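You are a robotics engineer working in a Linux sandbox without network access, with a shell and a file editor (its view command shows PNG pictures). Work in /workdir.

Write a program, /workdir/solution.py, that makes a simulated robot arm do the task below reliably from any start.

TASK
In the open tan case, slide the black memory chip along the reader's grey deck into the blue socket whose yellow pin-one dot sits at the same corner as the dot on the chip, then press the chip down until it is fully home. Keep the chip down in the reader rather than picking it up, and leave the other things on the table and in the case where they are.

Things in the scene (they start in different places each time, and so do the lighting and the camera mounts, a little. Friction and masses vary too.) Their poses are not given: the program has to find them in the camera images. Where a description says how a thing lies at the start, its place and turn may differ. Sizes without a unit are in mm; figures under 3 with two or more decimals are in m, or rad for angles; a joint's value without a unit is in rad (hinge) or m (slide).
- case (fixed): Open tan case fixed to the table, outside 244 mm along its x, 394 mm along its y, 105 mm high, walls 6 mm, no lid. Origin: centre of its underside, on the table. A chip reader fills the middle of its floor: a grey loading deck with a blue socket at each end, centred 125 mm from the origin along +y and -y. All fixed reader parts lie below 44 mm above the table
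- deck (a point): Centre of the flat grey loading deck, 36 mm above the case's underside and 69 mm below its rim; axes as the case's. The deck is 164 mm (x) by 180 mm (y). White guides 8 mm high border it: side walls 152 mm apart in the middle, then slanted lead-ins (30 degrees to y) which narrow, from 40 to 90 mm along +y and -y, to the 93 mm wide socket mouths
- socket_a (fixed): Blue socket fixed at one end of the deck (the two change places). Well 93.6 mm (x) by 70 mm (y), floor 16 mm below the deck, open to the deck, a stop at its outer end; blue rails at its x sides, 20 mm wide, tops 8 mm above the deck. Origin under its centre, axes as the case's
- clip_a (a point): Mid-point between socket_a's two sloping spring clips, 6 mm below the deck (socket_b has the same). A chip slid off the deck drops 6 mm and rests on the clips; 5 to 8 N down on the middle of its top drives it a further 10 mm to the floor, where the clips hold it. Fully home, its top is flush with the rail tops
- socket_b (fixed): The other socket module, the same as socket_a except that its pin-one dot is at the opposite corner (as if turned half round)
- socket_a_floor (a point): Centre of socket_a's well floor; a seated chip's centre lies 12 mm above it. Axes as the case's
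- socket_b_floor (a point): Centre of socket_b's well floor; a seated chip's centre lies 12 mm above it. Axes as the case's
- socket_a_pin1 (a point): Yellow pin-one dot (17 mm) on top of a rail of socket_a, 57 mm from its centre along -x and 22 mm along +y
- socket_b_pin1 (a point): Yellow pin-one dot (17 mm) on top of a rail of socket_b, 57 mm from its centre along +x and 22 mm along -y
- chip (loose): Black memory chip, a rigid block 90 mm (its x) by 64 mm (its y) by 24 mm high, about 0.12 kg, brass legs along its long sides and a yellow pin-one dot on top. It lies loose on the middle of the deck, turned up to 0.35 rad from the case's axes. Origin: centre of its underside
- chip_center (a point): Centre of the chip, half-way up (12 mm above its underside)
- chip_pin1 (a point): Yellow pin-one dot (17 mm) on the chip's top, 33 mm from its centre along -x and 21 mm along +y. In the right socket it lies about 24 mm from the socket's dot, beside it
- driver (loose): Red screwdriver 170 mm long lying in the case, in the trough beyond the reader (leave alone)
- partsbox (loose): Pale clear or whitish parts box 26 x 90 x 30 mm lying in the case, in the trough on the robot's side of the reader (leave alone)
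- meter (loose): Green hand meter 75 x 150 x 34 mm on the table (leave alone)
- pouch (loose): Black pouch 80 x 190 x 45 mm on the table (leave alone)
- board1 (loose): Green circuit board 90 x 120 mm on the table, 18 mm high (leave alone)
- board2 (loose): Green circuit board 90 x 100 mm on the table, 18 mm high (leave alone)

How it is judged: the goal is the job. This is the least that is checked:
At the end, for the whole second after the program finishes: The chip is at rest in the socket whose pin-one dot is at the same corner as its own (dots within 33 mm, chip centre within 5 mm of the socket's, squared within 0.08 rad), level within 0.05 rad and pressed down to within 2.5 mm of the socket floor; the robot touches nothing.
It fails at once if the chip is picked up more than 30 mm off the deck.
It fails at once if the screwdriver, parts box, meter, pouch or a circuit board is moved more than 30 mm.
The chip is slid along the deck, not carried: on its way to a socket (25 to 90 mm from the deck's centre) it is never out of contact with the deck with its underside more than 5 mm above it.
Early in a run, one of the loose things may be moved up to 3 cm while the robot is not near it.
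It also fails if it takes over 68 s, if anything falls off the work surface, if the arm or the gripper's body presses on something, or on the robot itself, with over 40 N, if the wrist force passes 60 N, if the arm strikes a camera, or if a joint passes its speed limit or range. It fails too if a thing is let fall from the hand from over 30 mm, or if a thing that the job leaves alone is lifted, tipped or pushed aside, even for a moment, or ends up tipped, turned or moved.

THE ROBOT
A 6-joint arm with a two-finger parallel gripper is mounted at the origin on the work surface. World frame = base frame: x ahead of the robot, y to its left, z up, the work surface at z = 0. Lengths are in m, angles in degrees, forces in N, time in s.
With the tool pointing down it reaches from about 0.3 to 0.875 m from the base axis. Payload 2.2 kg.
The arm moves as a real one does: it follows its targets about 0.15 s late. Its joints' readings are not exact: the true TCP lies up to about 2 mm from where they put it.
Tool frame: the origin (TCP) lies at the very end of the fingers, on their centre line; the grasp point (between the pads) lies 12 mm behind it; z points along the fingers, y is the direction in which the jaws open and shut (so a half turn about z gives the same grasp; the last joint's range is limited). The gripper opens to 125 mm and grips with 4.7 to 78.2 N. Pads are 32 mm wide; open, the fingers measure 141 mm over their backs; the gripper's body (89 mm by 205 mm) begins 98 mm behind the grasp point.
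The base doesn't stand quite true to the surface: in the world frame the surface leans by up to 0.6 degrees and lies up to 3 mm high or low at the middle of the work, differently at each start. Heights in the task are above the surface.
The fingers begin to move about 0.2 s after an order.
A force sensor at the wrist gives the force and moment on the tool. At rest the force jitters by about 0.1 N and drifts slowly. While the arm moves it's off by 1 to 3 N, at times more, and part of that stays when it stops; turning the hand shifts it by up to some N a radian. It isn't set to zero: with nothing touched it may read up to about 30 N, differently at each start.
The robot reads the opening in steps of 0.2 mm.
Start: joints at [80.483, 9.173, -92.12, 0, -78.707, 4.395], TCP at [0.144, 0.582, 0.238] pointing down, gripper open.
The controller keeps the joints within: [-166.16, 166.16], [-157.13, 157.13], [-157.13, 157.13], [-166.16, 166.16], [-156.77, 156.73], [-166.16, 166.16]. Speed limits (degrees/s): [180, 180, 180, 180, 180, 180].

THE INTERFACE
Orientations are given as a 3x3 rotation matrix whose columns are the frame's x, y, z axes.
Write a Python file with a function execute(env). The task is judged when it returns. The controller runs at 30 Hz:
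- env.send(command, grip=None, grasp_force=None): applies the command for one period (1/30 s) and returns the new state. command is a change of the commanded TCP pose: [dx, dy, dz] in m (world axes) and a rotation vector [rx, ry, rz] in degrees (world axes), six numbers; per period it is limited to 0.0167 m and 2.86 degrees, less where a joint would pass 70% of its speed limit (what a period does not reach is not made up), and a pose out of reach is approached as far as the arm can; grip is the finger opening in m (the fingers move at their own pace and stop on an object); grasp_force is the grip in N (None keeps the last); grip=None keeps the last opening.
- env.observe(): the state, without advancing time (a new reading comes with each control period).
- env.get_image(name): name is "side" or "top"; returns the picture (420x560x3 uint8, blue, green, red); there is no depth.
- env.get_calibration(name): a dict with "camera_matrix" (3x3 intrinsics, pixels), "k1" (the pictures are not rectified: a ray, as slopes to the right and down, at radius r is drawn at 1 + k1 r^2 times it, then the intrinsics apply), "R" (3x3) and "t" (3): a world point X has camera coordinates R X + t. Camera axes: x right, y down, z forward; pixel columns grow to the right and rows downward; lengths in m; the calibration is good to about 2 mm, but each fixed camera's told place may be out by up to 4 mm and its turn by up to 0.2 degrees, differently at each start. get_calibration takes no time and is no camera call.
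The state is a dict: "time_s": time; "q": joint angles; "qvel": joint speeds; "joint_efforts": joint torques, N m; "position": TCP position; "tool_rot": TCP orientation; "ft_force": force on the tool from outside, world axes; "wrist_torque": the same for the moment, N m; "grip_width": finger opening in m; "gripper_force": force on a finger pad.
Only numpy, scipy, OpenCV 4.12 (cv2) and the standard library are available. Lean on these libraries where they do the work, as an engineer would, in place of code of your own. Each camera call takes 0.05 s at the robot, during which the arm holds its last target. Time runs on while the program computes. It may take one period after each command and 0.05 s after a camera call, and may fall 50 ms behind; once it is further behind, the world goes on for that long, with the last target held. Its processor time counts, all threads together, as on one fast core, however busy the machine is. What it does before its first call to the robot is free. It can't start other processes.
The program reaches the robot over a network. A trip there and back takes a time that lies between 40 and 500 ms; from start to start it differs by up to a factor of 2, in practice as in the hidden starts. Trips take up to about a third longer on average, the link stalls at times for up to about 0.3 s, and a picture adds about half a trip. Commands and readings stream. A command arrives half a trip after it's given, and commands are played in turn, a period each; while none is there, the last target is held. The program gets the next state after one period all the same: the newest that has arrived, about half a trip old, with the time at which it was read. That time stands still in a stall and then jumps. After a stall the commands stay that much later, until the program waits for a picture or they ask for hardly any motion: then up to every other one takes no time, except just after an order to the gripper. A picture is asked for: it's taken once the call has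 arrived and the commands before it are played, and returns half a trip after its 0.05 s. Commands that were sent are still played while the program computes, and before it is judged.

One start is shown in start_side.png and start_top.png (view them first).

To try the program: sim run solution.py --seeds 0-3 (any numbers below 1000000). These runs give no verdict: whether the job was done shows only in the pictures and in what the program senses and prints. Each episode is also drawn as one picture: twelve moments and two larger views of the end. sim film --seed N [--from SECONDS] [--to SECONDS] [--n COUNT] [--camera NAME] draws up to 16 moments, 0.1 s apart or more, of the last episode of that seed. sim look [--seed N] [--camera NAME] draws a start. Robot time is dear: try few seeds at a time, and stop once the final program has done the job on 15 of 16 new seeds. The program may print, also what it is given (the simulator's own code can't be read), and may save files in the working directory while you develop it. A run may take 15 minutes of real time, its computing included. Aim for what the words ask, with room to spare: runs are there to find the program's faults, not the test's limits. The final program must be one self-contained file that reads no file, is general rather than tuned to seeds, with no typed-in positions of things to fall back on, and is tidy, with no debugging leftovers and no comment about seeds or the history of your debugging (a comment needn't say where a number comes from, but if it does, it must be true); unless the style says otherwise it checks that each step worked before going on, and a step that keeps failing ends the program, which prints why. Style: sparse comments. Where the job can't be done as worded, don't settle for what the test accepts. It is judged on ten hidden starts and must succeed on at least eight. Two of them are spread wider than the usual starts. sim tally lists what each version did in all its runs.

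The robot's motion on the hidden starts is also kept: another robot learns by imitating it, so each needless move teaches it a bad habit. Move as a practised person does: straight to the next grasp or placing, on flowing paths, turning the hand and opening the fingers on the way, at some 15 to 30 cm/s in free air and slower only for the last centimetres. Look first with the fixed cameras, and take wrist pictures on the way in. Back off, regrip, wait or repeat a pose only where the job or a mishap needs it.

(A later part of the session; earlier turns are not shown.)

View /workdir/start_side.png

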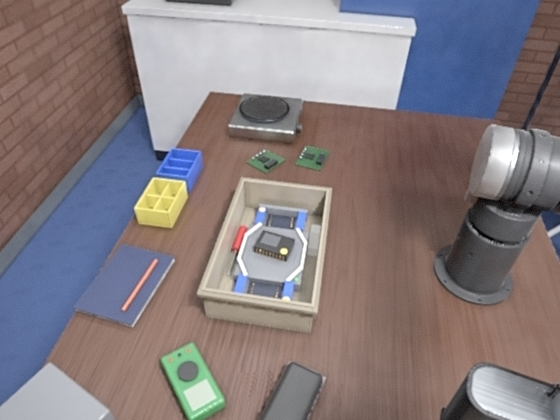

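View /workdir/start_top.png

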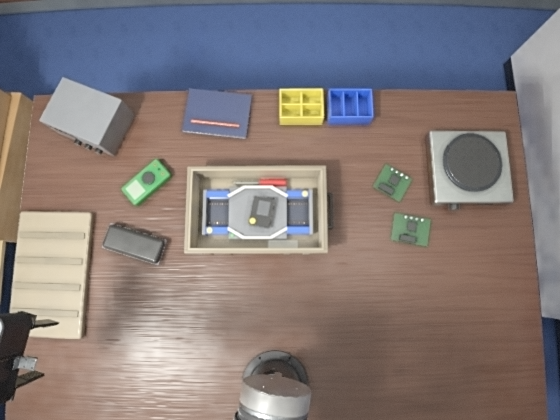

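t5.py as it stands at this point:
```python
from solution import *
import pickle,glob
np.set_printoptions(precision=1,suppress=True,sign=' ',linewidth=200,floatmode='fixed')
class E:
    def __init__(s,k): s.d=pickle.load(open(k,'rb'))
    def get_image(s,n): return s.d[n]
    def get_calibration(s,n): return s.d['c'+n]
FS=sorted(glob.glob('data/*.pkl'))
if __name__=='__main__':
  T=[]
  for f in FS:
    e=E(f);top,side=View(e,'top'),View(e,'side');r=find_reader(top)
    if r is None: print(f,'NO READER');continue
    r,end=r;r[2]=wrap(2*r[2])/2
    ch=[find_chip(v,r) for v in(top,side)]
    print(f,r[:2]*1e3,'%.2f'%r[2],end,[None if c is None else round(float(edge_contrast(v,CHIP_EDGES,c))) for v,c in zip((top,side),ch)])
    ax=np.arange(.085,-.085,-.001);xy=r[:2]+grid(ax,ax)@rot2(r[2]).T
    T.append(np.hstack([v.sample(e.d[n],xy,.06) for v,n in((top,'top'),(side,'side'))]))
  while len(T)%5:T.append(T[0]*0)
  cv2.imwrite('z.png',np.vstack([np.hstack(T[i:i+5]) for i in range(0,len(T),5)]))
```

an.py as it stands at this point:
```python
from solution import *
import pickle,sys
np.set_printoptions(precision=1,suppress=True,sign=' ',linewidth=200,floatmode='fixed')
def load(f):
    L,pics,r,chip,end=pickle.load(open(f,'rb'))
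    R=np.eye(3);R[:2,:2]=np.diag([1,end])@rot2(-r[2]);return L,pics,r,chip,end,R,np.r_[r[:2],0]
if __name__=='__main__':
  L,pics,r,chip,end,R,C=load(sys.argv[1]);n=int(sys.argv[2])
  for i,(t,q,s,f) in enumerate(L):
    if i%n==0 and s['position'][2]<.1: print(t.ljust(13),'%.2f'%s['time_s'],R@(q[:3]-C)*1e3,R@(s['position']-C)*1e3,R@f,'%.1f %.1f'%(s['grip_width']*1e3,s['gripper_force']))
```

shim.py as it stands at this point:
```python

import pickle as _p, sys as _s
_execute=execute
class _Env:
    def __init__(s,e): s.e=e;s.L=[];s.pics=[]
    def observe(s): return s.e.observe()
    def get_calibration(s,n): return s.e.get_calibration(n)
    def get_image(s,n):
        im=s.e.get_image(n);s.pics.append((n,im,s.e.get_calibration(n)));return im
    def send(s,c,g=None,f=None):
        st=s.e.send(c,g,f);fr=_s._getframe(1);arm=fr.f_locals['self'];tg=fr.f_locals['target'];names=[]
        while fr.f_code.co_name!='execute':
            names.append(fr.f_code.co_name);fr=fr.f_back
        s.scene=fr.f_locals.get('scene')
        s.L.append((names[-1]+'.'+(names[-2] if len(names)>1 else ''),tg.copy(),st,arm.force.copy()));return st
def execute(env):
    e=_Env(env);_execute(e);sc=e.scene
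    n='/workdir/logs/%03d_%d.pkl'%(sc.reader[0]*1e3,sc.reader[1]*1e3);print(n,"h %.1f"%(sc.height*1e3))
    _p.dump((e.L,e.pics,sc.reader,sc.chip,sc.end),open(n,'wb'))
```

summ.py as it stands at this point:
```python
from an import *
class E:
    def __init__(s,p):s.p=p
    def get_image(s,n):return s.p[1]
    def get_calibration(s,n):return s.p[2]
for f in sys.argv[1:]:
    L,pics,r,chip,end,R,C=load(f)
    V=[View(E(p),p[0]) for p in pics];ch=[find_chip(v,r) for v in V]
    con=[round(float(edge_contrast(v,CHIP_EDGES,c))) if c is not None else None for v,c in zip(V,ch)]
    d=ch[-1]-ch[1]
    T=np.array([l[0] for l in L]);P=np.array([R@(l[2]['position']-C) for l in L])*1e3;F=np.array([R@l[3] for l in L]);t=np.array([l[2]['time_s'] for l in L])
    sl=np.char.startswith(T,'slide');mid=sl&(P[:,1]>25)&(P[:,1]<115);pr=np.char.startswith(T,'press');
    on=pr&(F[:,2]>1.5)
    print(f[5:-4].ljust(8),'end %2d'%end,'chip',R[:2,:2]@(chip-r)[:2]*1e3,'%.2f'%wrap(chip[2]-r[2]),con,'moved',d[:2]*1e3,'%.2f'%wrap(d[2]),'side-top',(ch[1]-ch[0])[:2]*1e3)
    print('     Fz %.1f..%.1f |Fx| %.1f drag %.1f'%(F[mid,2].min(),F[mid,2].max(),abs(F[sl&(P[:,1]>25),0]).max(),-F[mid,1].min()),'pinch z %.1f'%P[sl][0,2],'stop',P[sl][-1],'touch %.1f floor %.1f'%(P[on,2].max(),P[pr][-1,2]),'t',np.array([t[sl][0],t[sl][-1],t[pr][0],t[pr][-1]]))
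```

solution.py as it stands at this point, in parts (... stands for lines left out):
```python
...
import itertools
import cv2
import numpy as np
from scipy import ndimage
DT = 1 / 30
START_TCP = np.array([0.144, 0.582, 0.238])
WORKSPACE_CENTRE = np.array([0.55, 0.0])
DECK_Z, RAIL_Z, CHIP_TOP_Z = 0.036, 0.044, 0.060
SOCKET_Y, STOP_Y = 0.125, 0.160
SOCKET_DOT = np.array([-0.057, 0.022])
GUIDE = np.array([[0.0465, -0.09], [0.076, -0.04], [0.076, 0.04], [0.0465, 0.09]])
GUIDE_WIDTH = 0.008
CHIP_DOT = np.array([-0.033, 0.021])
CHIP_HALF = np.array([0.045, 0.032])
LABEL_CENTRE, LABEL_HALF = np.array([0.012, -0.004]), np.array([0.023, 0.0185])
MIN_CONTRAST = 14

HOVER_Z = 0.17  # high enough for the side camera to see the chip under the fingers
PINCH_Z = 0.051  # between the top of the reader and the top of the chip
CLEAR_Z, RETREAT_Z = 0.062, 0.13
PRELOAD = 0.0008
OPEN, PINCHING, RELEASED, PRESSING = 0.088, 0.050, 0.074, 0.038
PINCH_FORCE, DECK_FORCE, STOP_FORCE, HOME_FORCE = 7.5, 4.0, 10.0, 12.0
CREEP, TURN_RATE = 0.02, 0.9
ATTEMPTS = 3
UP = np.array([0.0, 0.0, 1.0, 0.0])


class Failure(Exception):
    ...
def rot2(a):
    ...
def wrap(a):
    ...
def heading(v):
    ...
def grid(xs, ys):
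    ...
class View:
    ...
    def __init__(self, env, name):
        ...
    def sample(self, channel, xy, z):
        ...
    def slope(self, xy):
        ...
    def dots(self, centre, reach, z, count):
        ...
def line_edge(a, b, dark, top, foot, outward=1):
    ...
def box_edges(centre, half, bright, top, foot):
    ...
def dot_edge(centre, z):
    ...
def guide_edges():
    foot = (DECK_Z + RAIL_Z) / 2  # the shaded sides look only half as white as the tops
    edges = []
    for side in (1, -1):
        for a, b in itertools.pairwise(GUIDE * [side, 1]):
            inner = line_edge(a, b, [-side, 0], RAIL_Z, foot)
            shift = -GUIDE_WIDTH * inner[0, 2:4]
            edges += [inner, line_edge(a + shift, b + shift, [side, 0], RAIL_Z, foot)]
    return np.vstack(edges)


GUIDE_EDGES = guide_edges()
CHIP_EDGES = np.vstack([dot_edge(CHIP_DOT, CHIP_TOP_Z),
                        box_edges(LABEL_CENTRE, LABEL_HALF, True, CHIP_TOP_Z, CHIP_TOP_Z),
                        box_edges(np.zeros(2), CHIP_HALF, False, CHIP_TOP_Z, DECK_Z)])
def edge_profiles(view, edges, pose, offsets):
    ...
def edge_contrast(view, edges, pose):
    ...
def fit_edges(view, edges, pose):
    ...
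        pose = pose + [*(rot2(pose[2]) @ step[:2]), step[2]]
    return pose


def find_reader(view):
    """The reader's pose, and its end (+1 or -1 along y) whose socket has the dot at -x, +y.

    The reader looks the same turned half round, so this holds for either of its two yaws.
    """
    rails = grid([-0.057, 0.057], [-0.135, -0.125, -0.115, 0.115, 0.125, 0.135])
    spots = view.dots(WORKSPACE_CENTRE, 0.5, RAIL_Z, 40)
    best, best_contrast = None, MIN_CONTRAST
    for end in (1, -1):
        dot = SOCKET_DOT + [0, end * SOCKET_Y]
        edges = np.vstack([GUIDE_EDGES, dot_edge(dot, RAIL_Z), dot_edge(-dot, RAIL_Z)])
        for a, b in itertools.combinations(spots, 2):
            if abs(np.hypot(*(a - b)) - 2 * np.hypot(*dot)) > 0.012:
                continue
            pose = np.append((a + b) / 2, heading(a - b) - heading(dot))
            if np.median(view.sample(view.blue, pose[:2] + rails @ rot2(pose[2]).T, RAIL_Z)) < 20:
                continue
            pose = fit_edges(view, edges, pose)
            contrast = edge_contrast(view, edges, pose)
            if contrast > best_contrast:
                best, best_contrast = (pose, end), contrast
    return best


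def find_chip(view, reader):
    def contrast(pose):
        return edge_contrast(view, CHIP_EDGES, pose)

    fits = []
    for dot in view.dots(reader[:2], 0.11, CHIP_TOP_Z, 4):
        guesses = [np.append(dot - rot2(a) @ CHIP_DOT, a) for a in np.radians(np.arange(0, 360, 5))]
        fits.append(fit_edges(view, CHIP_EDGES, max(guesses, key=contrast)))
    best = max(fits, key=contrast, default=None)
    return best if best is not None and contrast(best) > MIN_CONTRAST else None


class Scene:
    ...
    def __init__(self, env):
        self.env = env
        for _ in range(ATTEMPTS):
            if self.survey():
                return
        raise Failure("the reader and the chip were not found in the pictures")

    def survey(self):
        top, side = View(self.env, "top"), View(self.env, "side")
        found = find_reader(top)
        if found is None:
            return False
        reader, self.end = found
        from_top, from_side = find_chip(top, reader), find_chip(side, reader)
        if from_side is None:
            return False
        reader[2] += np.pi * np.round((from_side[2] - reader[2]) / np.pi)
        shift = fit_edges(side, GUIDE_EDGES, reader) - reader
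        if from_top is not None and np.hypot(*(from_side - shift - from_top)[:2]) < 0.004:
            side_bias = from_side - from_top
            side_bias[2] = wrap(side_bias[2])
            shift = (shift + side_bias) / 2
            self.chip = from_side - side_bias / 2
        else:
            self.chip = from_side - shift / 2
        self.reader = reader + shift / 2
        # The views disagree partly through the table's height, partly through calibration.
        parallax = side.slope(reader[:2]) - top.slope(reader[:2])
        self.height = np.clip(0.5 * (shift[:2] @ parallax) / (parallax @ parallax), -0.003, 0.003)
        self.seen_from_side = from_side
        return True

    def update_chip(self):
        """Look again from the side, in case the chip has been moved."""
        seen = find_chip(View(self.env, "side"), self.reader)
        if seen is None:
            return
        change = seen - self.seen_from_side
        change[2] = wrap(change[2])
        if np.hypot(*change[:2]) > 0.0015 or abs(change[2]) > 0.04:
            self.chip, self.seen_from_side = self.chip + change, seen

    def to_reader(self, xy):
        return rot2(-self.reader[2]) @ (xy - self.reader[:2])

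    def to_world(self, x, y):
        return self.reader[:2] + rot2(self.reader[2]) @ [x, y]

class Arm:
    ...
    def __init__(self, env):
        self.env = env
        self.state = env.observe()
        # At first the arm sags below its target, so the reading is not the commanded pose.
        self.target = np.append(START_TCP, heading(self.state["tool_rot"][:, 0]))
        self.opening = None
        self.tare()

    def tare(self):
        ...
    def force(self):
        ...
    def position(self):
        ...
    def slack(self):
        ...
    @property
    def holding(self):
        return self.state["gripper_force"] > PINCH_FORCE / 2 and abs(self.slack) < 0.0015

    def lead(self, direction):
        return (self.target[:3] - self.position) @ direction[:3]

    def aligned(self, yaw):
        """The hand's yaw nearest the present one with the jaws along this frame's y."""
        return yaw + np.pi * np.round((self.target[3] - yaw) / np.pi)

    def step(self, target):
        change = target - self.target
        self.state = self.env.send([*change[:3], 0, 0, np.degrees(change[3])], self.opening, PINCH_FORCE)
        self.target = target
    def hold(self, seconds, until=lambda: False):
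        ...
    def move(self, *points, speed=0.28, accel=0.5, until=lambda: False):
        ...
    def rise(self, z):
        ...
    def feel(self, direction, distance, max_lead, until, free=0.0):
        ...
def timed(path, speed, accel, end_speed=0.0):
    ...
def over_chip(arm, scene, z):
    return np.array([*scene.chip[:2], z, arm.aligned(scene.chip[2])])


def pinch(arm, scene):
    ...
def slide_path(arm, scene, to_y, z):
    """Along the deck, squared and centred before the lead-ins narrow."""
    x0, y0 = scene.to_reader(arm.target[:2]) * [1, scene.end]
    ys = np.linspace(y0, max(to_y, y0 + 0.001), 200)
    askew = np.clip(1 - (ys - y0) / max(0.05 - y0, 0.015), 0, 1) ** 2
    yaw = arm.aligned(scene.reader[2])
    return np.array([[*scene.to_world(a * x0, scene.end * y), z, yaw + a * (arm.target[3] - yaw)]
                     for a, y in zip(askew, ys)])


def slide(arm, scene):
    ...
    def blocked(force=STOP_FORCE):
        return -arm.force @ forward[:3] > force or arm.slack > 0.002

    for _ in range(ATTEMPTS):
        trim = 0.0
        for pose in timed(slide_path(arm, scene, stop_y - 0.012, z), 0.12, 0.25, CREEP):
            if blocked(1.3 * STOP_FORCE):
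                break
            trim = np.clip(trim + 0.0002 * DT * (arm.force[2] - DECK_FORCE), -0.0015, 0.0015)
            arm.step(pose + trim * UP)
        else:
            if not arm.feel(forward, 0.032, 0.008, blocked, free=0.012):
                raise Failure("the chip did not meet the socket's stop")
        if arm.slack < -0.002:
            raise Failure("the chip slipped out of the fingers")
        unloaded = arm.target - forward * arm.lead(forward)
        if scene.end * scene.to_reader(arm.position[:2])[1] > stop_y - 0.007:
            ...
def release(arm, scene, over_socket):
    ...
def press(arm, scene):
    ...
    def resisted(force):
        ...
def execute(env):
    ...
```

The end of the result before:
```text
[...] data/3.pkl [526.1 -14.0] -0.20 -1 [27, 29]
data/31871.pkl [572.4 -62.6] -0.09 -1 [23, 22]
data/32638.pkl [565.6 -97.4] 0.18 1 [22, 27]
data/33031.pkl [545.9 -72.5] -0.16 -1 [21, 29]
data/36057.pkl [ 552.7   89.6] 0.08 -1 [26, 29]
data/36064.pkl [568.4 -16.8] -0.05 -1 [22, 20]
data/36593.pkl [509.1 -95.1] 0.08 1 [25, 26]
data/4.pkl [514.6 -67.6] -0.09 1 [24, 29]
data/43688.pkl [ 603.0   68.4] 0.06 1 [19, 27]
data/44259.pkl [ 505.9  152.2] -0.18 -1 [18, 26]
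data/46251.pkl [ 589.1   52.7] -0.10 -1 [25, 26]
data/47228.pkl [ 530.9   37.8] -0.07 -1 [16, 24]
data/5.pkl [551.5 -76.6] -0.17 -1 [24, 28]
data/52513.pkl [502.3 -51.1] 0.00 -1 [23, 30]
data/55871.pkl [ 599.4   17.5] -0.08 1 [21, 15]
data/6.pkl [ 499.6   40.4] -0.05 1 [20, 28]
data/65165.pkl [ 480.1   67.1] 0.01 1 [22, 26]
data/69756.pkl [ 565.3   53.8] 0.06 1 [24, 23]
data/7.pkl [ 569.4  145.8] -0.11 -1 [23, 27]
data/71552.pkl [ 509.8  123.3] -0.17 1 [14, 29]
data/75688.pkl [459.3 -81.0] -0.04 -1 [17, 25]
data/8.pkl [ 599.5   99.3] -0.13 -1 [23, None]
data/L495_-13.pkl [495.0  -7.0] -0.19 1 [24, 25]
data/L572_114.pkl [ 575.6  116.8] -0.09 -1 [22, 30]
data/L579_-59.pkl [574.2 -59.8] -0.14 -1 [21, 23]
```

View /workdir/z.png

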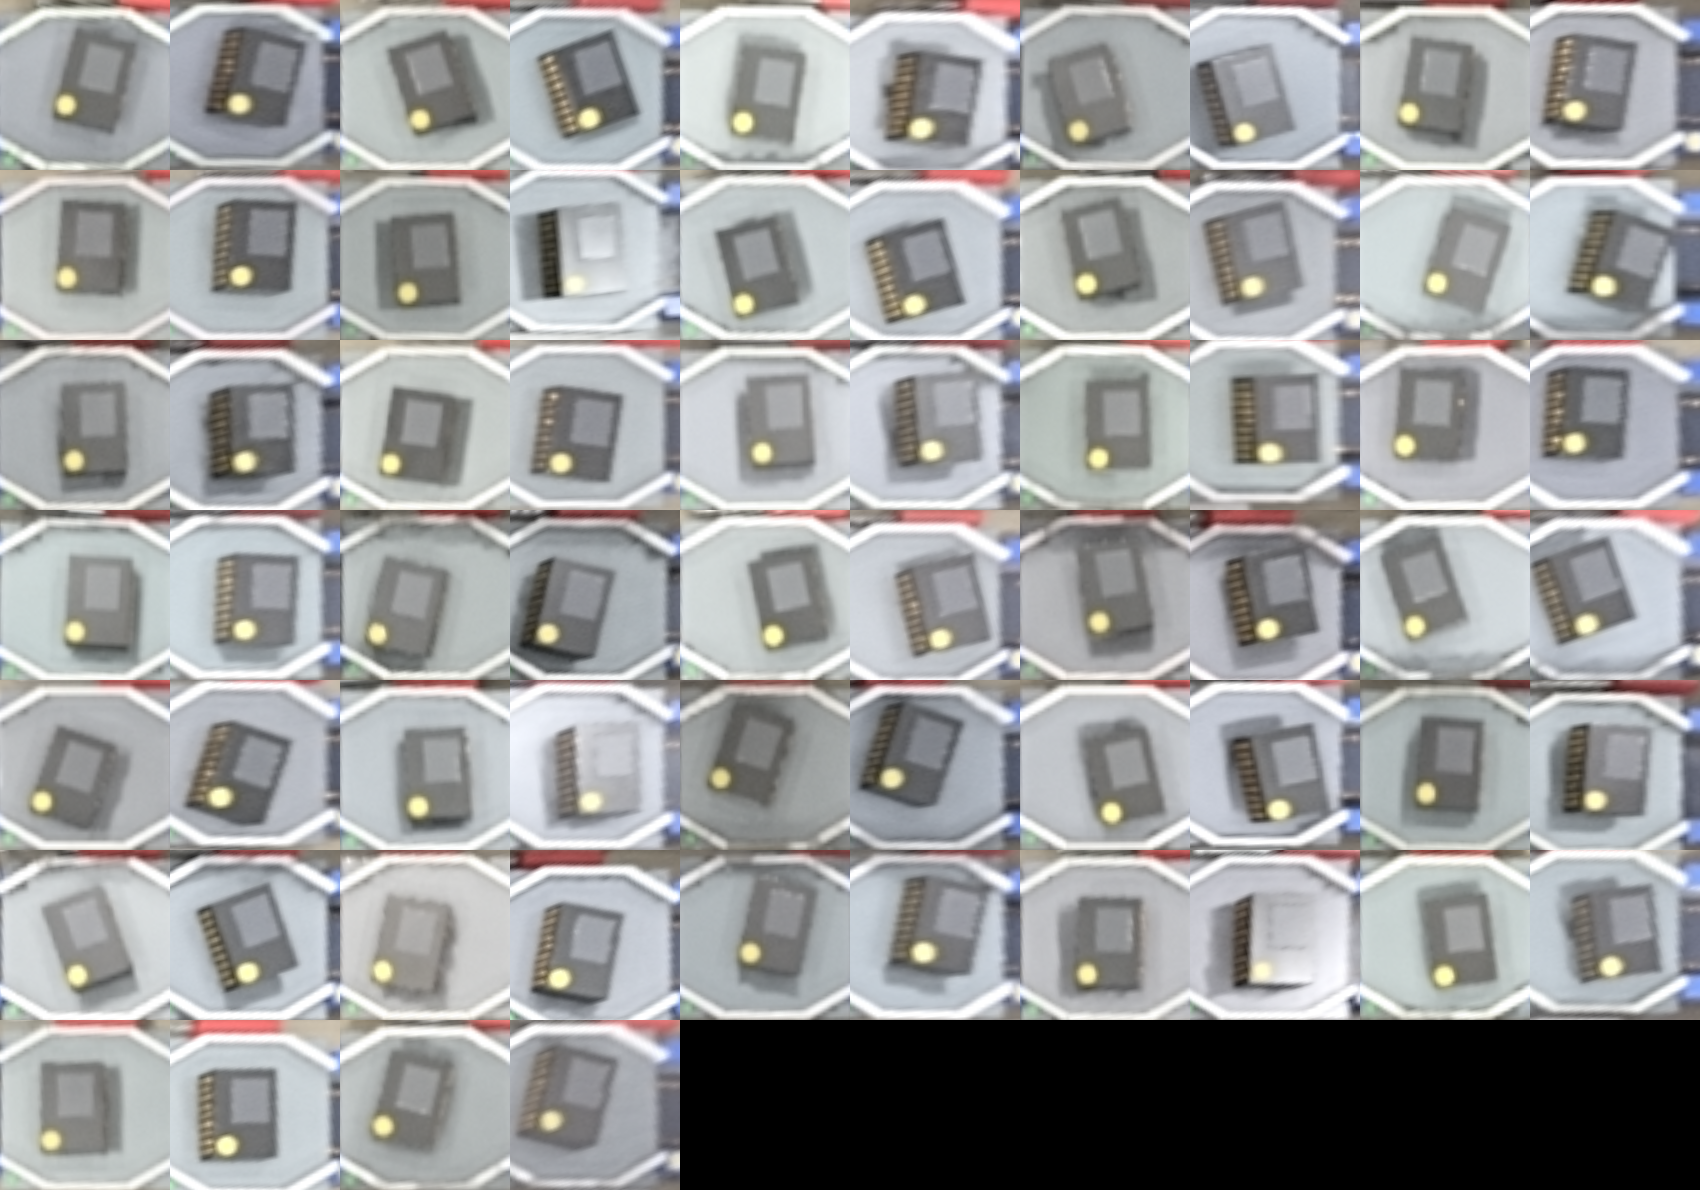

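```bash
cd /workdir; python3 - <<'E'
s=open('solution.py').read()
def rep(a,b):
    global s
    assert s.count(a)==1,a
    s=s.replace(a,b)
a=s.index("def find_chip(");b=s.index("    def to_reader(")
s=s[:a]+'''def refit_reader(view, reader):
    """The reader's pose as another camera sees it."""
    axis = np.arange(-0.018, 0.019, 0.003)
    guesses = [reader + [x, y, 0] for x in axis for y in axis]
    best = max(guesses, key=lambda pose: edge_contrast(view, GUIDE_EDGES, pose))
    return fit_edges(view, GUIDE_EDGES, best)


def find_chip(view, reader):
    """The chip's pose less the reader's, and the contrast of its edges (0 if not seen)."""
    def contrast(pose):
        return edge_contrast(view, CHIP_EDGES, pose)

    turns = np.arange(-0.8, 0.81, 0.05)
    yaws = reader[2] + np.append(turns, turns + np.pi)
    best, best_contrast = np.zeros(3), 0.0
    for dot in view.dots(reader[:2], 0.1, CHIP_TOP_Z, 3):
        guesses = [np.append(dot - rot2(yaw) @ CHIP_DOT, yaw) for yaw in yaws]
        pose = fit_edges(view, CHIP_EDGES, max(guesses, key=contrast))
        if contrast(pose) > max(best_contrast, MIN_CHIP_CONTRAST):
            best, best_contrast = pose - reader, contrast(pose)
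    return best, best_contrast


def same_pose(a, b):
    return np.hypot(*(a - b)[:2]) < 0.004 and abs(a[2] - b[2]) < 0.1


class Scene:
    """The reader and the chip, as (x, y, yaw) in the world.

    Each camera measures the chip against the reader, so that its calibration error drops out.
    """

    def __init__(self, env):
        self.env = env
        if not any(self.survey() for _ in range(ATTEMPTS)):
            raise Failure("the reader and the chip were not found in the pictures")

    def survey(self):
        top, side = View(self.env, "top"), View(self.env, "side")
        found = find_reader(top)
        if found is None:
            return False
        top_reader, self.end = found
        self.side_reader = refit_reader(side, top_reader)
        self.reader = (top_reader + self.side_reader) / 2
        # The views disagree partly through the table's height, partly through calibration.
        parallax = side.slope(self.reader[:2]) - top.slope(self.reader[:2])
        rise = (self.side_reader - top_reader)[:2] @ parallax / (parallax @ parallax)
        self.height = np.clip(0.4 * rise, -0.002, 0.002)

        poses, contrasts = zip(find_chip(top, top_reader), find_chip(side, self.side_reader))
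        if max(contrasts) < MIN_CONTRAST:
            return False
        if same_pose(*poses):
            self.chip = self.reader + np.average(poses, axis=0, weights=np.square(contrasts))
        else:
            self.chip = self.reader + poses[np.argmax(contrasts)]
        return True

    def update_chip(self):
        """Look again, in case the chip has been moved; the top camera helps out in glare."""
        pose, contrast = find_chip(View(self.env, "side"), self.side_reader)
        if contrast < MIN_CONTRAST and not (contrast and same_pose(self.reader + pose, self.chip)):
            from_top = find_chip(View(self.env, "top"), self.top_reader)
            pose, contrast = max((pose, contrast), from_top, key=lambda found: found[1])
        if contrast and not same_pose(self.reader + pose, self.chip):
            self.chip = self.reader + pose

    def socket_end(self):
        """The end of the reader (+1 or -1 along its y) whose dot is at the chip's corner."""
        return self.dot_end * np.sign(np.cos(self.chip[2] - self.reader[2]))

'''+s[b:]
a=s.index("    def survey(");b=s.index("    def update_chip(")
s=s[:a]+s[a:b].replace("top_reader","self.top_reader").replace("self.end","self.dot_end")+s[b:]
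rep("    def socket_end(self):","    @property\n    def end(self):")
rep("MIN_CONTRAST = 14","MIN_CONTRAST, MIN_CHIP_CONTRAST = 14, 7")
rep("""        self.opening = None
        self.tare()""","""        self.yaw_from_base = self.target[3] - heading(START_TCP)
        self.opening = None
        self.tare()""")
rep('''    def aligned(self, yaw):
        """The hand's yaw nearest the present one with the jaws along this frame's y."""
        return yaw + np.pi * np.round((self.target[3] - yaw) / np.pi)''','''    def aligned(self, pose):
        """Of the hand's two yaws with the jaws along this pose's y, the one that spares the last joint."""
        neutral = heading(pose) + self.yaw_from_base
        return pose[2] + np.pi * np.round((neutral - pose[2]) / np.pi)''')
rep("arm.aligned(scene.chip[2])","arm.aligned(scene.chip)")
rep("    yaw = arm.aligned(scene.reader[2])\n","    yaw = arm.target[3] + wrap(2 * (scene.reader[2] - arm.target[3])) / 2\n")
rep("= 7.5, 4.0, 10.0, 12.0","= 14.0, 4.0, 10.0, 12.0")
rep("""    The reader looks the same turned half round, so this holds for either of its two yaws.
    \"\"\"""","""    The reader looks the same turned half round, so either of its two yaws will do.
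    \"\"\"""")
open('solution.py','w').write(s)
E
cat > t6.py <<'E'
from t5 import *
import time,sys,solution
D=[]
for f in FS:
    e=E(f);t=time.process_time();sc=Scene(e);t=time.process_time()-t
    top,side=View(e,'top'),View(e,'side')
    (a,ca),(b,cb)=find_chip(top,sc.top_reader),find_chip(side,sc.side_reader)
    d=np.r_[rot2(-wrap(2*sc.reader[2])/2)@(b-a)[:2]*1e3,(b-a)[2]*100];D.append(d)
    sp=[]
    for v in(top,side):
        sp.append(len(v.dots(sc.reader[:2],.1,.06,9)))
    print(f[5:].ljust(14),'%2d'%sc.end,'%.0f %.0f g%.0f'%(ca,cb,edge_contrast(side,GUIDE_EDGES,sc.side_reader)),d,(sc.side_reader-sc.top_reader)*1e3,'h %.1f t %.2f'%(sc.height*1e3,t),sp)
print(np.median(D,0),np.std(D,0))
E
python3 t6.py
```

```text
0.pkl           1 24 28 g30 [ 0.3  2.4 -0.0] [ 1.7 -4.1 -7.2] h 1.7 t 0.08 [1, 2]
1.pkl           1 25 29 g30 [-0.6  2.1 -0.3] [ 1.4 -0.0 -3.2] h -0.0 t 0.12 [3, 6]
16321.pkl      -1 25 26 g30 [ 0.3  1.5 -1.3] [-6.4 -8.5 -2.7] h 2.0 t 0.10 [2, 1]
19775.pkl      -1 17 23 g30 [ 0.9  3.2  3.1] [-2.1  3.0 -6.1] h -1.2 t 0.06 [1, 1]
2.pkl          -1 23 27 g30 [-0.2  2.0 -2.7] [ 2.7  3.5  9.7] h -1.4 t 0.10 [3, 3]
21755.pkl      -1 23 30 g30 [ 0.1  1.7 -1.5] [ 1.1 -5.0  4.5] h 2.0 t 0.08 [1, 2]
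26257.pkl       1 22 17 g29 [ 0.1  1.3 -1.4] [ 9.0  1.5  5.6] h -0.5 t 0.07 [1, 1]
3.pkl           1 27 29 g30 [-0.3  1.7 -1.0] [-1.5 -0.3 -1.5] h 0.1 t 0.11 [5, 7]
31871.pkl       1 23 22 g30 [-0.1  1.4 -1.4] [-2.2  3.5  1.3] h -1.4 t 0.08 [3, 1]
32638.pkl       1 22 27 g29 [ 0.2  2.0 -0.7] [-3.4  2.0 -3.5] h -0.8 t 0.11 [2, 3]
33031.pkl       1 21 29 g30 [ 0.1  2.8 -2.6] [-1.0 -1.6 13.0] h 0.6 t 0.08 [3, 1]
36057.pkl       1 26 29 g30 [ 0.1  2.0 -0.5] [ 0.8 -1.5 -0.5] h 0.6 t 0.12 [2, 3]
36064.pkl       1 22 20 g30 [ 0.5  2.1 -0.9] [ 2.3 -0.3 -5.6] h 0.1 t 0.09 [3, 2]
36593.pkl      -1 25 26 g30 [ 0.1  1.4  0.6] [ 5.7 -1.6  0.1] h 0.6 t 0.08 [2, 2]
4.pkl           1 24 29 g30 [-0.3  1.3 -1.6] [ 2.5  0.2  2.9] h -0.1 t 0.09 [3, 3]
43688.pkl      -1 19 27 g30 [ 0.6  2.4  0.3] [ 1.8  0.0 -0.6] h 0.0 t 0.07 [1, 2]
44259.pkl      -1 18 26 g30 [ 0.1  1.5 -1.1] [-0.4 -1.4 -2.5] h 0.6 t 0.10 [3, 3]
46251.pkl      -1 25 26 g30 [-0.3  1.8  0.2] [-3.3  2.7 -4.4] h -1.1 t 0.09 [3, 3]
47228.pkl       1 16 24 g30 [-0.3  1.9 -1.8] [-6.9  1.3  3.3] h -0.5 t 0.09 [3, 3]
5.pkl           1 24 28 g28 [-0.2  2.6  0.0] [ 1.3 -2.4 -0.4] h 0.9 t 0.08 [3, 1]
52513.pkl       1 23 30 g30 [ 0.1  1.3 -0.8] [ 4.9 -8.7  2.5] h 2.0 t 0.09 [2, 3]
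55871.pkl      -1 21 15 g29 [ 0.1  2.8 -1.3] [ 4.8 -4.3  5.0] h 1.7 t 0.07 [2, 1]
6.pkl          -1 20 28 g30 [-0.2  1.5  0.2] [  0.2  -1.7 -13.6] h 0.7 t 0.06 [1, 1]
65165.pkl      -1 22 26 g30 [-0.7  1.2 -1.4] [ 3.0  1.6  3.6] h -0.7 t 0.07 [1, 2]
69756.pkl      -1 24 23 g30 [ 0.6  1.7 -0.4] [-7.2 -0.4  3.1] h 0.2 t 0.07 [1, 2]
7.pkl           1 23 27 g30 [ 0.5  1.8 -1.9] [ 2.9 -1.8  6.5] h 0.8 t 0.10 [3, 5]
71552.pkl       1 14 29 g30 [ 0.2  1.9 -0.0] [-8.6 -6.1 -0.6] h 2.0 t 0.09 [2, 3]
75688.pkl       1 18 25 g30 [-0.5  1.3 -0.3] [ 0.4 -3.7 -3.8] h 1.5 t 0.08 [3, 1]
8.pkl           1 23 10 g29 [  2.3  18.4  34.2] [ 3.0 -6.5 12.1] h 2.0 t 0.08 [3, 1]
L495_-13.pkl   -1 24 25 g30 [-0.5  1.5 -1.7] [ 9.9  1.0  2.3] h -0.6 t 0.06 [2, 1]
L572_114.pkl   -1 22 30 g30 [ 0.1  1.9  1.9] [ -6.2  -5.5 -11.9] h 2.0 t 0.10 [3, 6]
L579_-59.pkl    1 21 23 g29 [ 0.5  1.7  1.0] [ 5.6  0.7 -5.1] h -0.3 t 0.08 [3, 1]
[ 0.1  1.8 -0.8] [ 0.5  2.9  6.2]
```

```bash
cd /workdir; python3 - <<'E'
s=open('solution.py').read()
def rep(a,b):
    global s
    assert s.count(a)==1,a
    s=s.replace(a,b)
rep("foot = (DECK_Z + RAIL_Z) / 2  # the shaded sides look only half as white as the tops","foot = RAIL_Z - 0.002  # the shaded sides add little to the white of the tops")
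rep("""        if max(contrasts) < MIN_CONTRAST:
            return False
        if same_pose(*poses):
            self.chip = self.reader + np.average(poses, axis=0, weights=np.square(contrasts))
        else:
            self.chip = self.reader + poses[np.argmax(contrasts)]
        return True
""","""        if min(contrasts) > 0 and same_pose(*poses):
            self.chip = self.reader + np.average(poses, axis=0, weights=np.square(contrasts))
            return True
        self.chip = self.reader + poses[np.argmax(contrasts)]
        return max(contrasts) > MIN_CONTRAST
""")
a=s.index('        pose, contrast = find_chip(View(self.env, "side")');b=s.index("    @property\n    def end(")
s=s[:a]+'''        for name, reader in (("side", self.side_reader), ("top", self.top_reader)):
            pose, contrast = find_chip(View(self.env, name), reader)
            if contrast > 0 and same_pose(self.reader + pose, self.chip):
                return
            if contrast > MIN_CONTRAST:
                self.chip = self.reader + pose
                return

'''+s[b:]
rep("max(best_contrast, MIN_CHIP_CONTRAST)","best_contrast")
rep("MIN_CONTRAST, MIN_CHIP_CONTRAST = 14, 7","MIN_CONTRAST = 14")
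rep("stop_y - 0.007:","stop_y - 0.012:")
open('solution.py','w').write(s)
s=open('shim.py').read()
s=s.replace("sc.chip,sc.end),open","sc.chip,sc.end),open").replace('''"h %.1f"%(sc.height*1e3)''','''"h %.1f"%(sc.height*1e3),"q6",int(min(l[2]['q'][5] for l in e.L)),int(max(l[2]['q'][5] for l in e.L))''')
open('shim.py','w').write(s)
s=open('summ.py').read()
a=s.index("    V=[");b=s.index("    T=")
s=s[:a]+"""    V=[View(E(p),p[0]) for p in pics];tr=find_reader(V[0])[0];tr[2]=r[2]+wrap(2*(tr[2]-r[2]))/2;rd={'top':tr,'side':refit_reader(V[1],tr)}
    ch,con=zip(*[find_chip(v,rd[p[0]]) for v,p in zip(V,pics)]);con=[round(float(c)) for c in con];d=ch[2]-ch[1]
"""+s[b:]
s=s.replace("(ch[1]-ch[0])[:2]","(rd['side']-rd['top'])[:2]").replace("on=pr&(F[:,2]>1.5)","on=pr&(F[:,2]>1.5)\n    if not on.any():print(f,'no press');continue")
open('summ.py','w').write(s)
E
python3 t6.py | tail -1; mkdir -p old; mv logs/* old; cat solution.py shim.py > dev.py; sim run dev.py --seeds 10-12; python3 summ.py logs/*
```

```text
[ 0.1  1.0 -0.9] [ 0.6  2.8  6.1]
seed 10: ran (15.37 s, 0.08 s of it while the program computed)
  peaks (forces smoothed over 0.04 s; joint_speed as a share of its limit): {'wrist_N': 23.96, 'joint_speed': 0.21}
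  printed:
    The chip is home.
    /workdir/logs/576_-59.pkl h -0.6 q6 -6 22
seed 11: ran (13.94 s, 0.07 s of it while the program computed)
  peaks (forces smoothed over 0.04 s; joint_speed as a share of its limit): {'wrist_N': 24.02, 'joint_speed': 0.21}
  printed:
    The chip is home.
    /workdir/logs/499_-6.pkl h -1.0 q6 4 29
seed 12: ran (13.42 s, 0.07 s of it while the program computed)
  peaks (forces smoothed over 0.04 s; joint_speed as a share of its limit): {'wrist_N': 20.84, 'joint_speed': 0.18}
  printed:
    The chip is home.
    /workdir/logs/600_96.pkl h 2.0 q6 4 21
seed 10 drawn, picture: /workdir/pics/film_39_10.png
seed 11 drawn, picture: /workdir/pics/film_39_11.png
seed 12 drawn, picture: /workdir/pics/film_39_12.png
3 run
499_-6   end -1 chip [  5.3 -15.2] -3.03 [24, 25, 25] moved [ 0.1 -0.1] 0.01 side-top [ 9.9  2.0]
     Fz 5.4..8.5 |Fx| 2.1 drag 4.8 pinch z 51.1 stop [   0.9  127.3   50.4] touch 51.9 floor 41.9 t [  5.5   8.3   9.4  11.7]
576_-59  end  1 chip [ -5.9 -14.5] 2.89 [21, 23, 24] moved [ 0.1  0.0] 0.00 side-top [ 5.7  1.5]
     Fz 5.1..7.7 |Fx| 1.3 drag 2.6 pinch z 51.5 stop [   0.4  130.8   51.3] touch 55.5 floor 45.9 t [  6.0   9.2  10.3  13.0]
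600_96   end  1 chip [ 6.7  3.8] 3.11 [23, 10, 9, 21] moved [-0.1  0.1] 0.00 side-top [ 2.9 -5.5]
     Fz 5.4..9.5 |Fx| 2.4 drag 3.5 pinch z 54.2 stop [   0.7  128.8   53.6] touch 56.1 floor 46.9 t [  5.5   8.1   9.1  11.2]
```

```bash
cd /workdir; sed -i 's/^PRELOAD = 0.0008/PRELOAD = 0.0006/' solution.py; mv logs/* old
cat solution.py shim.py > devA.py; cat >> devA.py <<'E'
_send=_Env.send
def _late(s,c,g=None,f=None):
    s.Q=getattr(s,'Q',[]);st=s.e.send(c,g,f);s.Q.append(st);fr=_s._getframe(1);arm=fr.f_locals['self'];tg=fr.f_locals['target'];names=[]
    while fr.f_code.co_name!='execute':
        names.append(fr.f_code.co_name);fr=fr.f_back
    s.scene=fr.f_locals.get('scene');st=s.Q[max(0,len(s.Q)-13)]
    s.L.append((names[-1]+'.'+(names[-2] if len(names)>1 else ''),tg.copy(),st,arm.force.copy()));return st
_Env.send=_late
_i=Scene.__init__
def _init(s,e): _i(s,e);s.chip=s.chip+[.02,.02,.2]
Scene.__init__=_init
E
cat solution.py shim.py > devB.py; cat >> devB.py <<'E'
_u=Scene.update_chip
def _upd(s):
    if not hasattr(s,'n'): s.n=1;s.chip=s.chip+[0,.022,0]
    else:_u(s)
Scene.update_chip=_upd
E
cat solution.py shim.py > devC.py; cat >> devC.py <<'E'
_sl=slide
def slide(arm,scene):
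    scene.reader[0]+=.005;return _sl(arm,scene)
E
sim run devA.py --seeds 40-40; sim run devB.py --seeds 41-41; sim run devC.py --seeds 42-42; python3 summ.py logs/*
```

```text
seed 40: ran (17.35 s, 0.07 s of it while the program computed)
  peaks (forces smoothed over 0.04 s; joint_speed as a share of its limit): {'wrist_N': 27.99, 'joint_speed': 0.21}
  printed:
    The chip is home.
    /workdir/logs/496_-12.pkl h -0.9 q6 4 28
seed 40 drawn, picture: /workdir/pics/film_40_40.png
1 run
seed 41: ran (16.58 s)
  peaks (forces smoothed over 0.04 s; joint_speed as a share of its limit): {'wrist_N': 39.81, 'joint_speed': 0.3}
  printed:
    The chip is home.
    /workdir/logs/526_124.pkl h 2.0 q6 -5 24
seed 41 drawn, picture: /workdir/pics/film_41_41.png
1 run
seed 42: ran (12.47 s, 0.07 s of it while the program computed)
  peaks (forces smoothed over 0.04 s; joint_speed as a share of its limit): {'wrist_N': 16.0, 'joint_speed': 0.2}
  printed:
    The chip is home.
    /workdir/logs/533_31.pkl h -0.5 q6 -10 7
seed 42 drawn, picture: /workdir/pics/film_42_42.png
1 run
496_-12  end  1 chip [-10.6 -20.0] -0.20 [17, 29, 29] moved [-0.0 -0.0] -0.00 side-top [ 3.8  2.0]
     Fz 3.7..9.8 |Fx| 1.9 drag 3.1 pinch z 51.2 stop [ -0.1 131.6  51.8] touch 56.0 floor 45.9 t [  5.5   9.3  10.9  14.7]
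526_124  end  1 chip [-6.5 18.1] 0.32 [20, 25, 22] moved [-6.0 12.7] 0.03 side-top [ 1.2 -7.5]
     Fz -1.5..8.4 |Fx| 1.7 drag 4.3 pinch z 54.1 stop [   0.1  131.8   54.4] touch 54.5 floor 44.5 t [  8.0  10.8  11.9  14.3]
533_31   end  1 chip [-2.2  1.8] -3.11 [18, 26, 26] moved [-0.0 -0.0] 0.00 side-top [ 1.4  1.2]
     Fz 4.9..12.0 |Fx| 5.8 drag 7.9 pinch z 51.6 stop [   2.8  125.3   50.4] touch 58.2 floor 47.4 t [  5.2   7.5   8.6  10.2]
```

```bash
cd /workdir; python3 an.py logs/526_124.pkl 3 | grep -v -e press -e rise -e release;  python3 an.py logs/533_31.pkl 2 | grep -e slide -e release
```

```text
pinch.move    4.37 [  0.5  26.2  53.0] [  0.0  26.3  83.8] [-0.3  0.0  0.9] 88.1 0.0
pinch.hold    4.47 [  0.5  26.2  53.0] [  0.3  26.4  72.4] [ 0.2  1.0 -0.4] 88.1 0.0
pinch.hold    4.56 [  0.5  26.2  53.0] [  0.6  26.5  64.5] [ 0.2  1.0  0.3] 88.1 0.0
pinch.hold    4.66 [  0.5  26.2  53.0] [  1.5  26.1  61.6] [-4.9  1.7 17.0] 88.1 9.7
pinch.hold    4.76 [  0.5  26.2  53.0] [  2.0  24.5  61.2] [-8.7 -1.5 34.6] 88.1 17.7
pinch.move    7.20 [-6.5 18.1 66.2] [-6.3 18.6 98.5] [ 0.9 -0.1  0.0] 88.1 0.0
pinch.move    7.30 [-6.5 18.1 58.9] [-6.8 18.2 83.7] [ 0.5 -1.3 -1.2] 88.1 0.0
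pinch.move    7.39 [-6.5 18.1 54.5] [-6.6 18.3 73.1] [ 0.5 -0.3 -0.5] 88.1 0.0
pinch.move    7.47 [-6.5 18.1 53.0] [-6.4 18.3 65.5] [ 0.6 -0.3  0.5] 88.1 0.0
pinch.hold    7.59 [-6.5 18.1 53.0] [-6.2 18.3 58.2] [ 1.0  0.2  0.3] 88.1 0.0
pinch.hold    7.69 [-6.5 18.1 53.0] [-6.2 18.3 55.0] [ 0.6 -0.2  0.0] 88.1 0.0
pinch.hold    7.79 [-6.5 18.1 53.0] [-5.8 18.4 54.3] [ 0.5 -0.4  0.1] 88.1 0.0
pinch.hold    7.90 [-6.5 18.1 53.0] [-5.6 18.5 54.2] [ 0.5 -0.4  0.1] 74.9 0.0
slide.step    8.00 [-6.4 18.1 53.5] [-5.7 18.5 54.1] [ 0.0  0.0  0.0] 63.8 14.0
slide.step    8.10 [-6.1 18.9 53.4] [-5.7 18.5 54.1] [-0.3  0.2  1.3] 63.8 14.0
slide.step    8.20 [-5.4 20.7 53.4] [-5.7 18.5 54.1] [-0.4  0.3  1.9] 63.8 14.0
slide.step    8.29 [-4.4 23.7 53.3] [-5.8 18.4 54.1] [-0.8 -0.0  2.5] 63.8 14.0
slide.step    8.40 [-3.0 28.4 53.4] [-5.6 18.7 54.1] [-0.9 -0.9  7.2] 63.8 14.0
slide.step    8.50 [-1.2 36.2 53.5] [-4.7 20.7 54.1] [-2.4 -1.7  8.9] 63.8 14.0
slide.step    8.60 [-0.0 48.0 53.5] [-3.3 24.3 54.0] [-1.6 -2.3  7.9] 63.8 14.0
slide.step    8.69 [  0.0  60.0  53.6] [-1.7 29.8 54.0] [ 0.0 -2.4  7.3] 63.8 14.0
slide.step    8.79 [-0.0 72.0 53.7] [  0.1  39.3  53.9] [ 0.3 -4.3  7.6] 63.8 14.0
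slide.step    8.90 [  0.0  84.0  53.8] [  0.9  51.7  53.8] [ 0.4 -2.5  6.3] 63.8 14.0
slide.step    8.98 [-0.0 95.5 53.8] [  0.9  61.7  53.7] [ 0.1 -2.0  6.1] 63.8 14.0
slide.step    9.10 [ -0.0 104.5  53.8] [  0.7  75.8  53.6] [-0.2 -1.9  4.1] 63.8 14.0
slide.step    9.20 [ -0.0 111.1  53.8] [  0.3  88.1  53.5] [-0.1 -0.8  3.0] 63.8 14.0
slide.step    9.29 [   0.0  115.2   53.8] [  0.0  98.1  53.4] [ 0.7 -0.1  1.9] 63.8 14.0
slide.feel    9.38 [   0.0  117.3   53.7] [ -0.2 105.4  53.4] [ 0.3 -0.6  0.1] 63.8 14.0
slide.feel    9.50 [   0.0  119.3   53.7] [ -0.4 112.9  53.4] [ 0.2  0.2  0.2] 63.8 14.0
slide.feel    9.57 [   0.0  121.3   53.7] [ -0.4 115.4  53.5] [ 0.2  0.4 -1.4] 63.8 14.0
slide.feel    9.69 [   0.0  123.3   53.7] [ -0.3 118.1  53.6] [ 0.3  0.2 -1.5] 63.8 14.0
slide.feel    9.75 [   0.0  125.3   53.7] [ -0.2 119.3  53.8] [ 0.6  0.3 -1.6] 63.8 14.0
slide.feel    9.89 [   0.0  127.3   53.7] [   0.1  122.3   54.1] [ 0.6  0.3 -1.6] 63.8 14.0
slide.feel    10.00 [   0.0  129.0   53.7] [   0.2  124.0   54.1] [-0.1  0.5 -1.0] 63.8 14.0
slide.feel    10.05 [   0.0  130.4   53.7] [   0.1  124.5   54.1] [ 0.1 -0.2 -1.4] 63.8 14.0
slide.feel    10.20 [   0.0  131.6   53.7] [   0.2  127.2   54.2] [ 0.3 -0.5 -1.2] 63.8 14.0
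slide.feel    10.28 [   0.0  133.3   53.7] [   0.2  128.7   54.2] [-0.1  0.3 -1.8] 63.8 14.0
slide.feel    10.40 [   0.0  135.0   53.7] [   0.2  130.5   54.2] [-0.1  0.4 -1.4] 63.8 14.0
slide.feel    10.50 [   0.0  136.7   53.7] [   0.2  131.6   54.2] [-0.2  0.2 -1.7] 63.8 14.0
slide.feel    10.59 [   0.0  137.9   53.7] [   0.1  131.7   54.2] [ 0.2 -2.7 -0.9] 63.8 14.0
slide.feel    10.69 [   0.0  138.7   53.7] [   0.1  131.7   54.3] [ 0.3 -6.8  0.4] 63.8 14.0
slide.feel    10.79 [   0.0  139.1   53.7] [   0.1  131.8   54.4] [ 0.7 -9.8  1.3] 63.8 14.0
slide.slide   5.24 [-2.1  2.3 50.9] [-3.0  1.3 51.6] [ 0.3 -0.9  0.9] 64.0 14.0
slide.slide   5.31 [-2.0  4.0 50.9] [-3.0  1.4 51.6] [ 0.4 -0.9  1.4] 64.0 14.0
slide.slide   5.38 [-1.8  6.7 50.9] [-3.0  1.3 51.6] [ 0.4 -1.2  1.6] 64.0 14.0
slide.slide   5.44 [-1.5 10.5 50.8] [-3.0  1.9 51.6] [ 0.5 -2.0  1.6] 64.0 14.0
slide.slide   5.51 [-1.1 15.5 50.8] [-2.9  3.5 51.6] [ 0.0 -2.9  2.3] 64.0 14.0
slide.slide   5.57 [-0.8 21.5 50.8] [-2.8  5.8 51.6] [ 1.1 -2.0  3.2] 64.0 14.0
slide.slide   5.64 [-0.4 28.6 50.8] [-2.5 10.1 51.5] [ 0.6 -2.2  4.9] 64.0 14.0
slide.slide   5.71 [-0.2 36.6 50.8] [-2.2 15.0 51.5] [ 0.4 -2.2  5.4] 64.0 14.0
slide.slide   5.78 [-0.0 44.5 50.8] [-1.8 21.1 51.5] [-0.0 -3.3  5.6] 64.0 14.0
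slide.slide   5.84 [  0.0  52.5  50.9] [-1.3 28.1 51.4] [ 0.1 -2.6  5.7] 64.0 14.0
slide.slide   5.89 [  0.0  60.4  50.9] [-0.8 33.8 51.4] [ 0.7 -1.6  5.1] 64.0 14.0
slide.slide   5.97 [-0.0 68.4 50.9] [-0.1 43.5 51.3] [ 0.6 -2.5  5.9] 64.0 14.0
slide.slide   6.03 [-0.0 76.3 50.9] [-0.0 50.5 51.3] [-0.9 -2.4  4.9] 64.0 14.0
slide.slide   6.11 [-0.0 84.3 51.0] [  2.7  57.3  51.1] [ 5.8 -7.5 12.0] 63.8 14.0
slide.slide   6.17 [  0.0  92.1  51.1] [  2.8  65.3  51.0] [ 4.3 -5.4 11.8] 63.8 14.0
slide.slide   6.22 [  0.0  98.9  51.2] [  2.8  71.1  51.0] [ 4.5 -3.2 11.5] 63.8 14.0
slide.slide   6.30 [ -0.0 104.6  51.3] [  2.8  81.0  51.0] [ 3.8 -3.2 11.8] 63.8 14.0
slide.slide   6.38 [ -0.0 109.3  51.4] [  2.8  89.0  51.0] [ 5.0 -3.0 10.6] 63.8 14.0
slide.slide   6.44 [   0.0  112.8   51.4] [  2.8  93.2  50.9] [ 3.8 -3.2 10.4] 63.8 14.0
slide.slide   6.51 [ -0.0 115.2  51.5] [  2.9  98.3  50.9] [ 4.2 -4.3  8.8] 63.8 14.0
slide.slide   6.58 [   0.0  116.7   51.5] [   2.9  103.2   50.8] [ 3.8 -3.2  8.2] 63.8 14.0
slide.slide   6.64 [   0.0  118.0   51.5] [   2.9  107.5   50.8] [ 3.5 -3.2  6.9] 63.8 14.0
slide.slide   6.71 [ -0.0 119.3  51.5] [   2.9  111.0   50.8] [ 3.5 -2.6  7.0] 63.8 14.0
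slide.slide   6.78 [ -0.0 120.7  51.5] [   2.9  113.4   50.8] [ 3.3 -2.6  6.4] 63.8 14.0
slide.slide   6.83 [ -0.0 122.0  51.5] [   2.9  115.0   50.8] [ 3.2 -3.1  6.7] 63.8 14.0
slide.slide   6.91 [ -0.0 123.3  51.5] [   2.9  116.6   50.8] [ 3.1 -3.1  6.4] 63.8 14.0
slide.slide   6.97 [ -0.0 124.7  51.5] [   2.9  118.0   50.8] [ 3.1 -2.7  6.2] 63.8 14.0
slide.slide   7.04 [ -0.0 126.0  51.5] [   2.9  119.5   50.6] [ 2.7 -2.5  5.6] 64.0 14.0
slide.slide   7.11 [ -0.0 127.3  51.5] [   3.2  121.4   49.7] [-0.0  0.1 -1.4] 64.0 14.0
slide.slide   7.17 [ -0.0 128.7  51.5] [   2.9  122.6   50.0] [ 1.1 -0.9 -2.2] 64.0 14.0
slide.slide   7.24 [ -0.0 129.4  51.5] [   2.8  123.9   50.2] [ 2.7 -1.1 -1.2] 64.0 14.0
slide.slide   7.31 [ -0.0 130.3  51.5] [   2.8  125.1   50.3] [ 2.8 -1.7 -1.9] 64.0 14.0
slide.slide   7.37 [ -0.0 131.2  51.5] [   2.8  125.3   50.4] [ 4.3 -4.7 -0.8] 63.8 14.0
slide.slide   7.43 [ -0.0 131.8  51.5] [   2.8  125.3   50.4] [ 4.7 -7.9 -0.6] 63.8 14.0
slide.slide   7.50 [ -0.0 132.3  51.5] [   2.8  125.3   50.4] [ 4.7 -9.7  0.3] 63.8 14.0
release.move  7.57 [ -0.0 131.3  51.5] [   2.8  125.3   50.5] [  5.0 -11.0   0.8] 63.8 14.0
release.move  7.64 [ -0.0 128.3  51.5] [   2.8  125.3   50.5] [  4.9 -13.3   1.6] 63.8 14.0
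release.move  7.71 [ -0.0 125.3  51.5] [   2.9  125.4   50.5] [  4.9 -14.5   2.1] 63.8 14.0
release.move  7.71 [ -0.0 124.3  51.5] [   2.9  125.4   50.5] [  5.2 -14.7   2.3] 63.8 14.0
release.rise  7.84 [ -0.0 124.3  52.5] [   2.9  125.5   50.5] [  5.2 -14.7   2.3] 64.2 5.1
release.rise  7.91 [ -0.0 124.3  55.5] [ -0.8 128.8  51.8] [ 1.1 -0.6 -2.1] 71.1 0.2
release.rise  7.97 [ -0.0 124.3  59.3] [ -2.5 127.8  53.1] [-1.3  1.9  0.9] 73.3 0.0
release.rise  8.04 [ -0.0 124.3  61.2] [ -1.9 126.5  52.7] [ 0.8 -1.1 -0.2] 73.9 0.0
release.hold  8.11 [ -0.0 124.3  61.5] [ -1.8 125.9  53.2] [ 0.9 -0.2 -0.3] 73.9 0.0
release.hold  8.18 [ -0.0 124.3  61.5] [ -1.0 125.3  55.0] [ 0.9 -0.8 -0.7] 74.1 0.0
release.hold  8.23 [ -0.0 124.3  61.5] [ -0.2 125.0  57.2] [ 1.0 -0.7 -0.6] 74.1 0.0
release.hold  8.31 [ -0.0 124.3  61.5] [   0.2  124.5   59.7] [ 0.5 -0.2  0.2] 74.1 0.0
release.hold  8.38 [ -0.0 124.3  61.5] [   0.0  124.3   61.0] [ 0.7 -0.2  0.2] 74.1 0.0
release.hold  8.44 [ -0.0 124.3  61.5] [ -0.0 124.2  61.5] [ 0.4 -0.5  0.2] 74.1 0.0
release.hold  8.51 [ -0.0 124.3  61.5] [   0.1  124.0   61.5] [ 0.7 -0.8  0.2] 64.6 0.0
```

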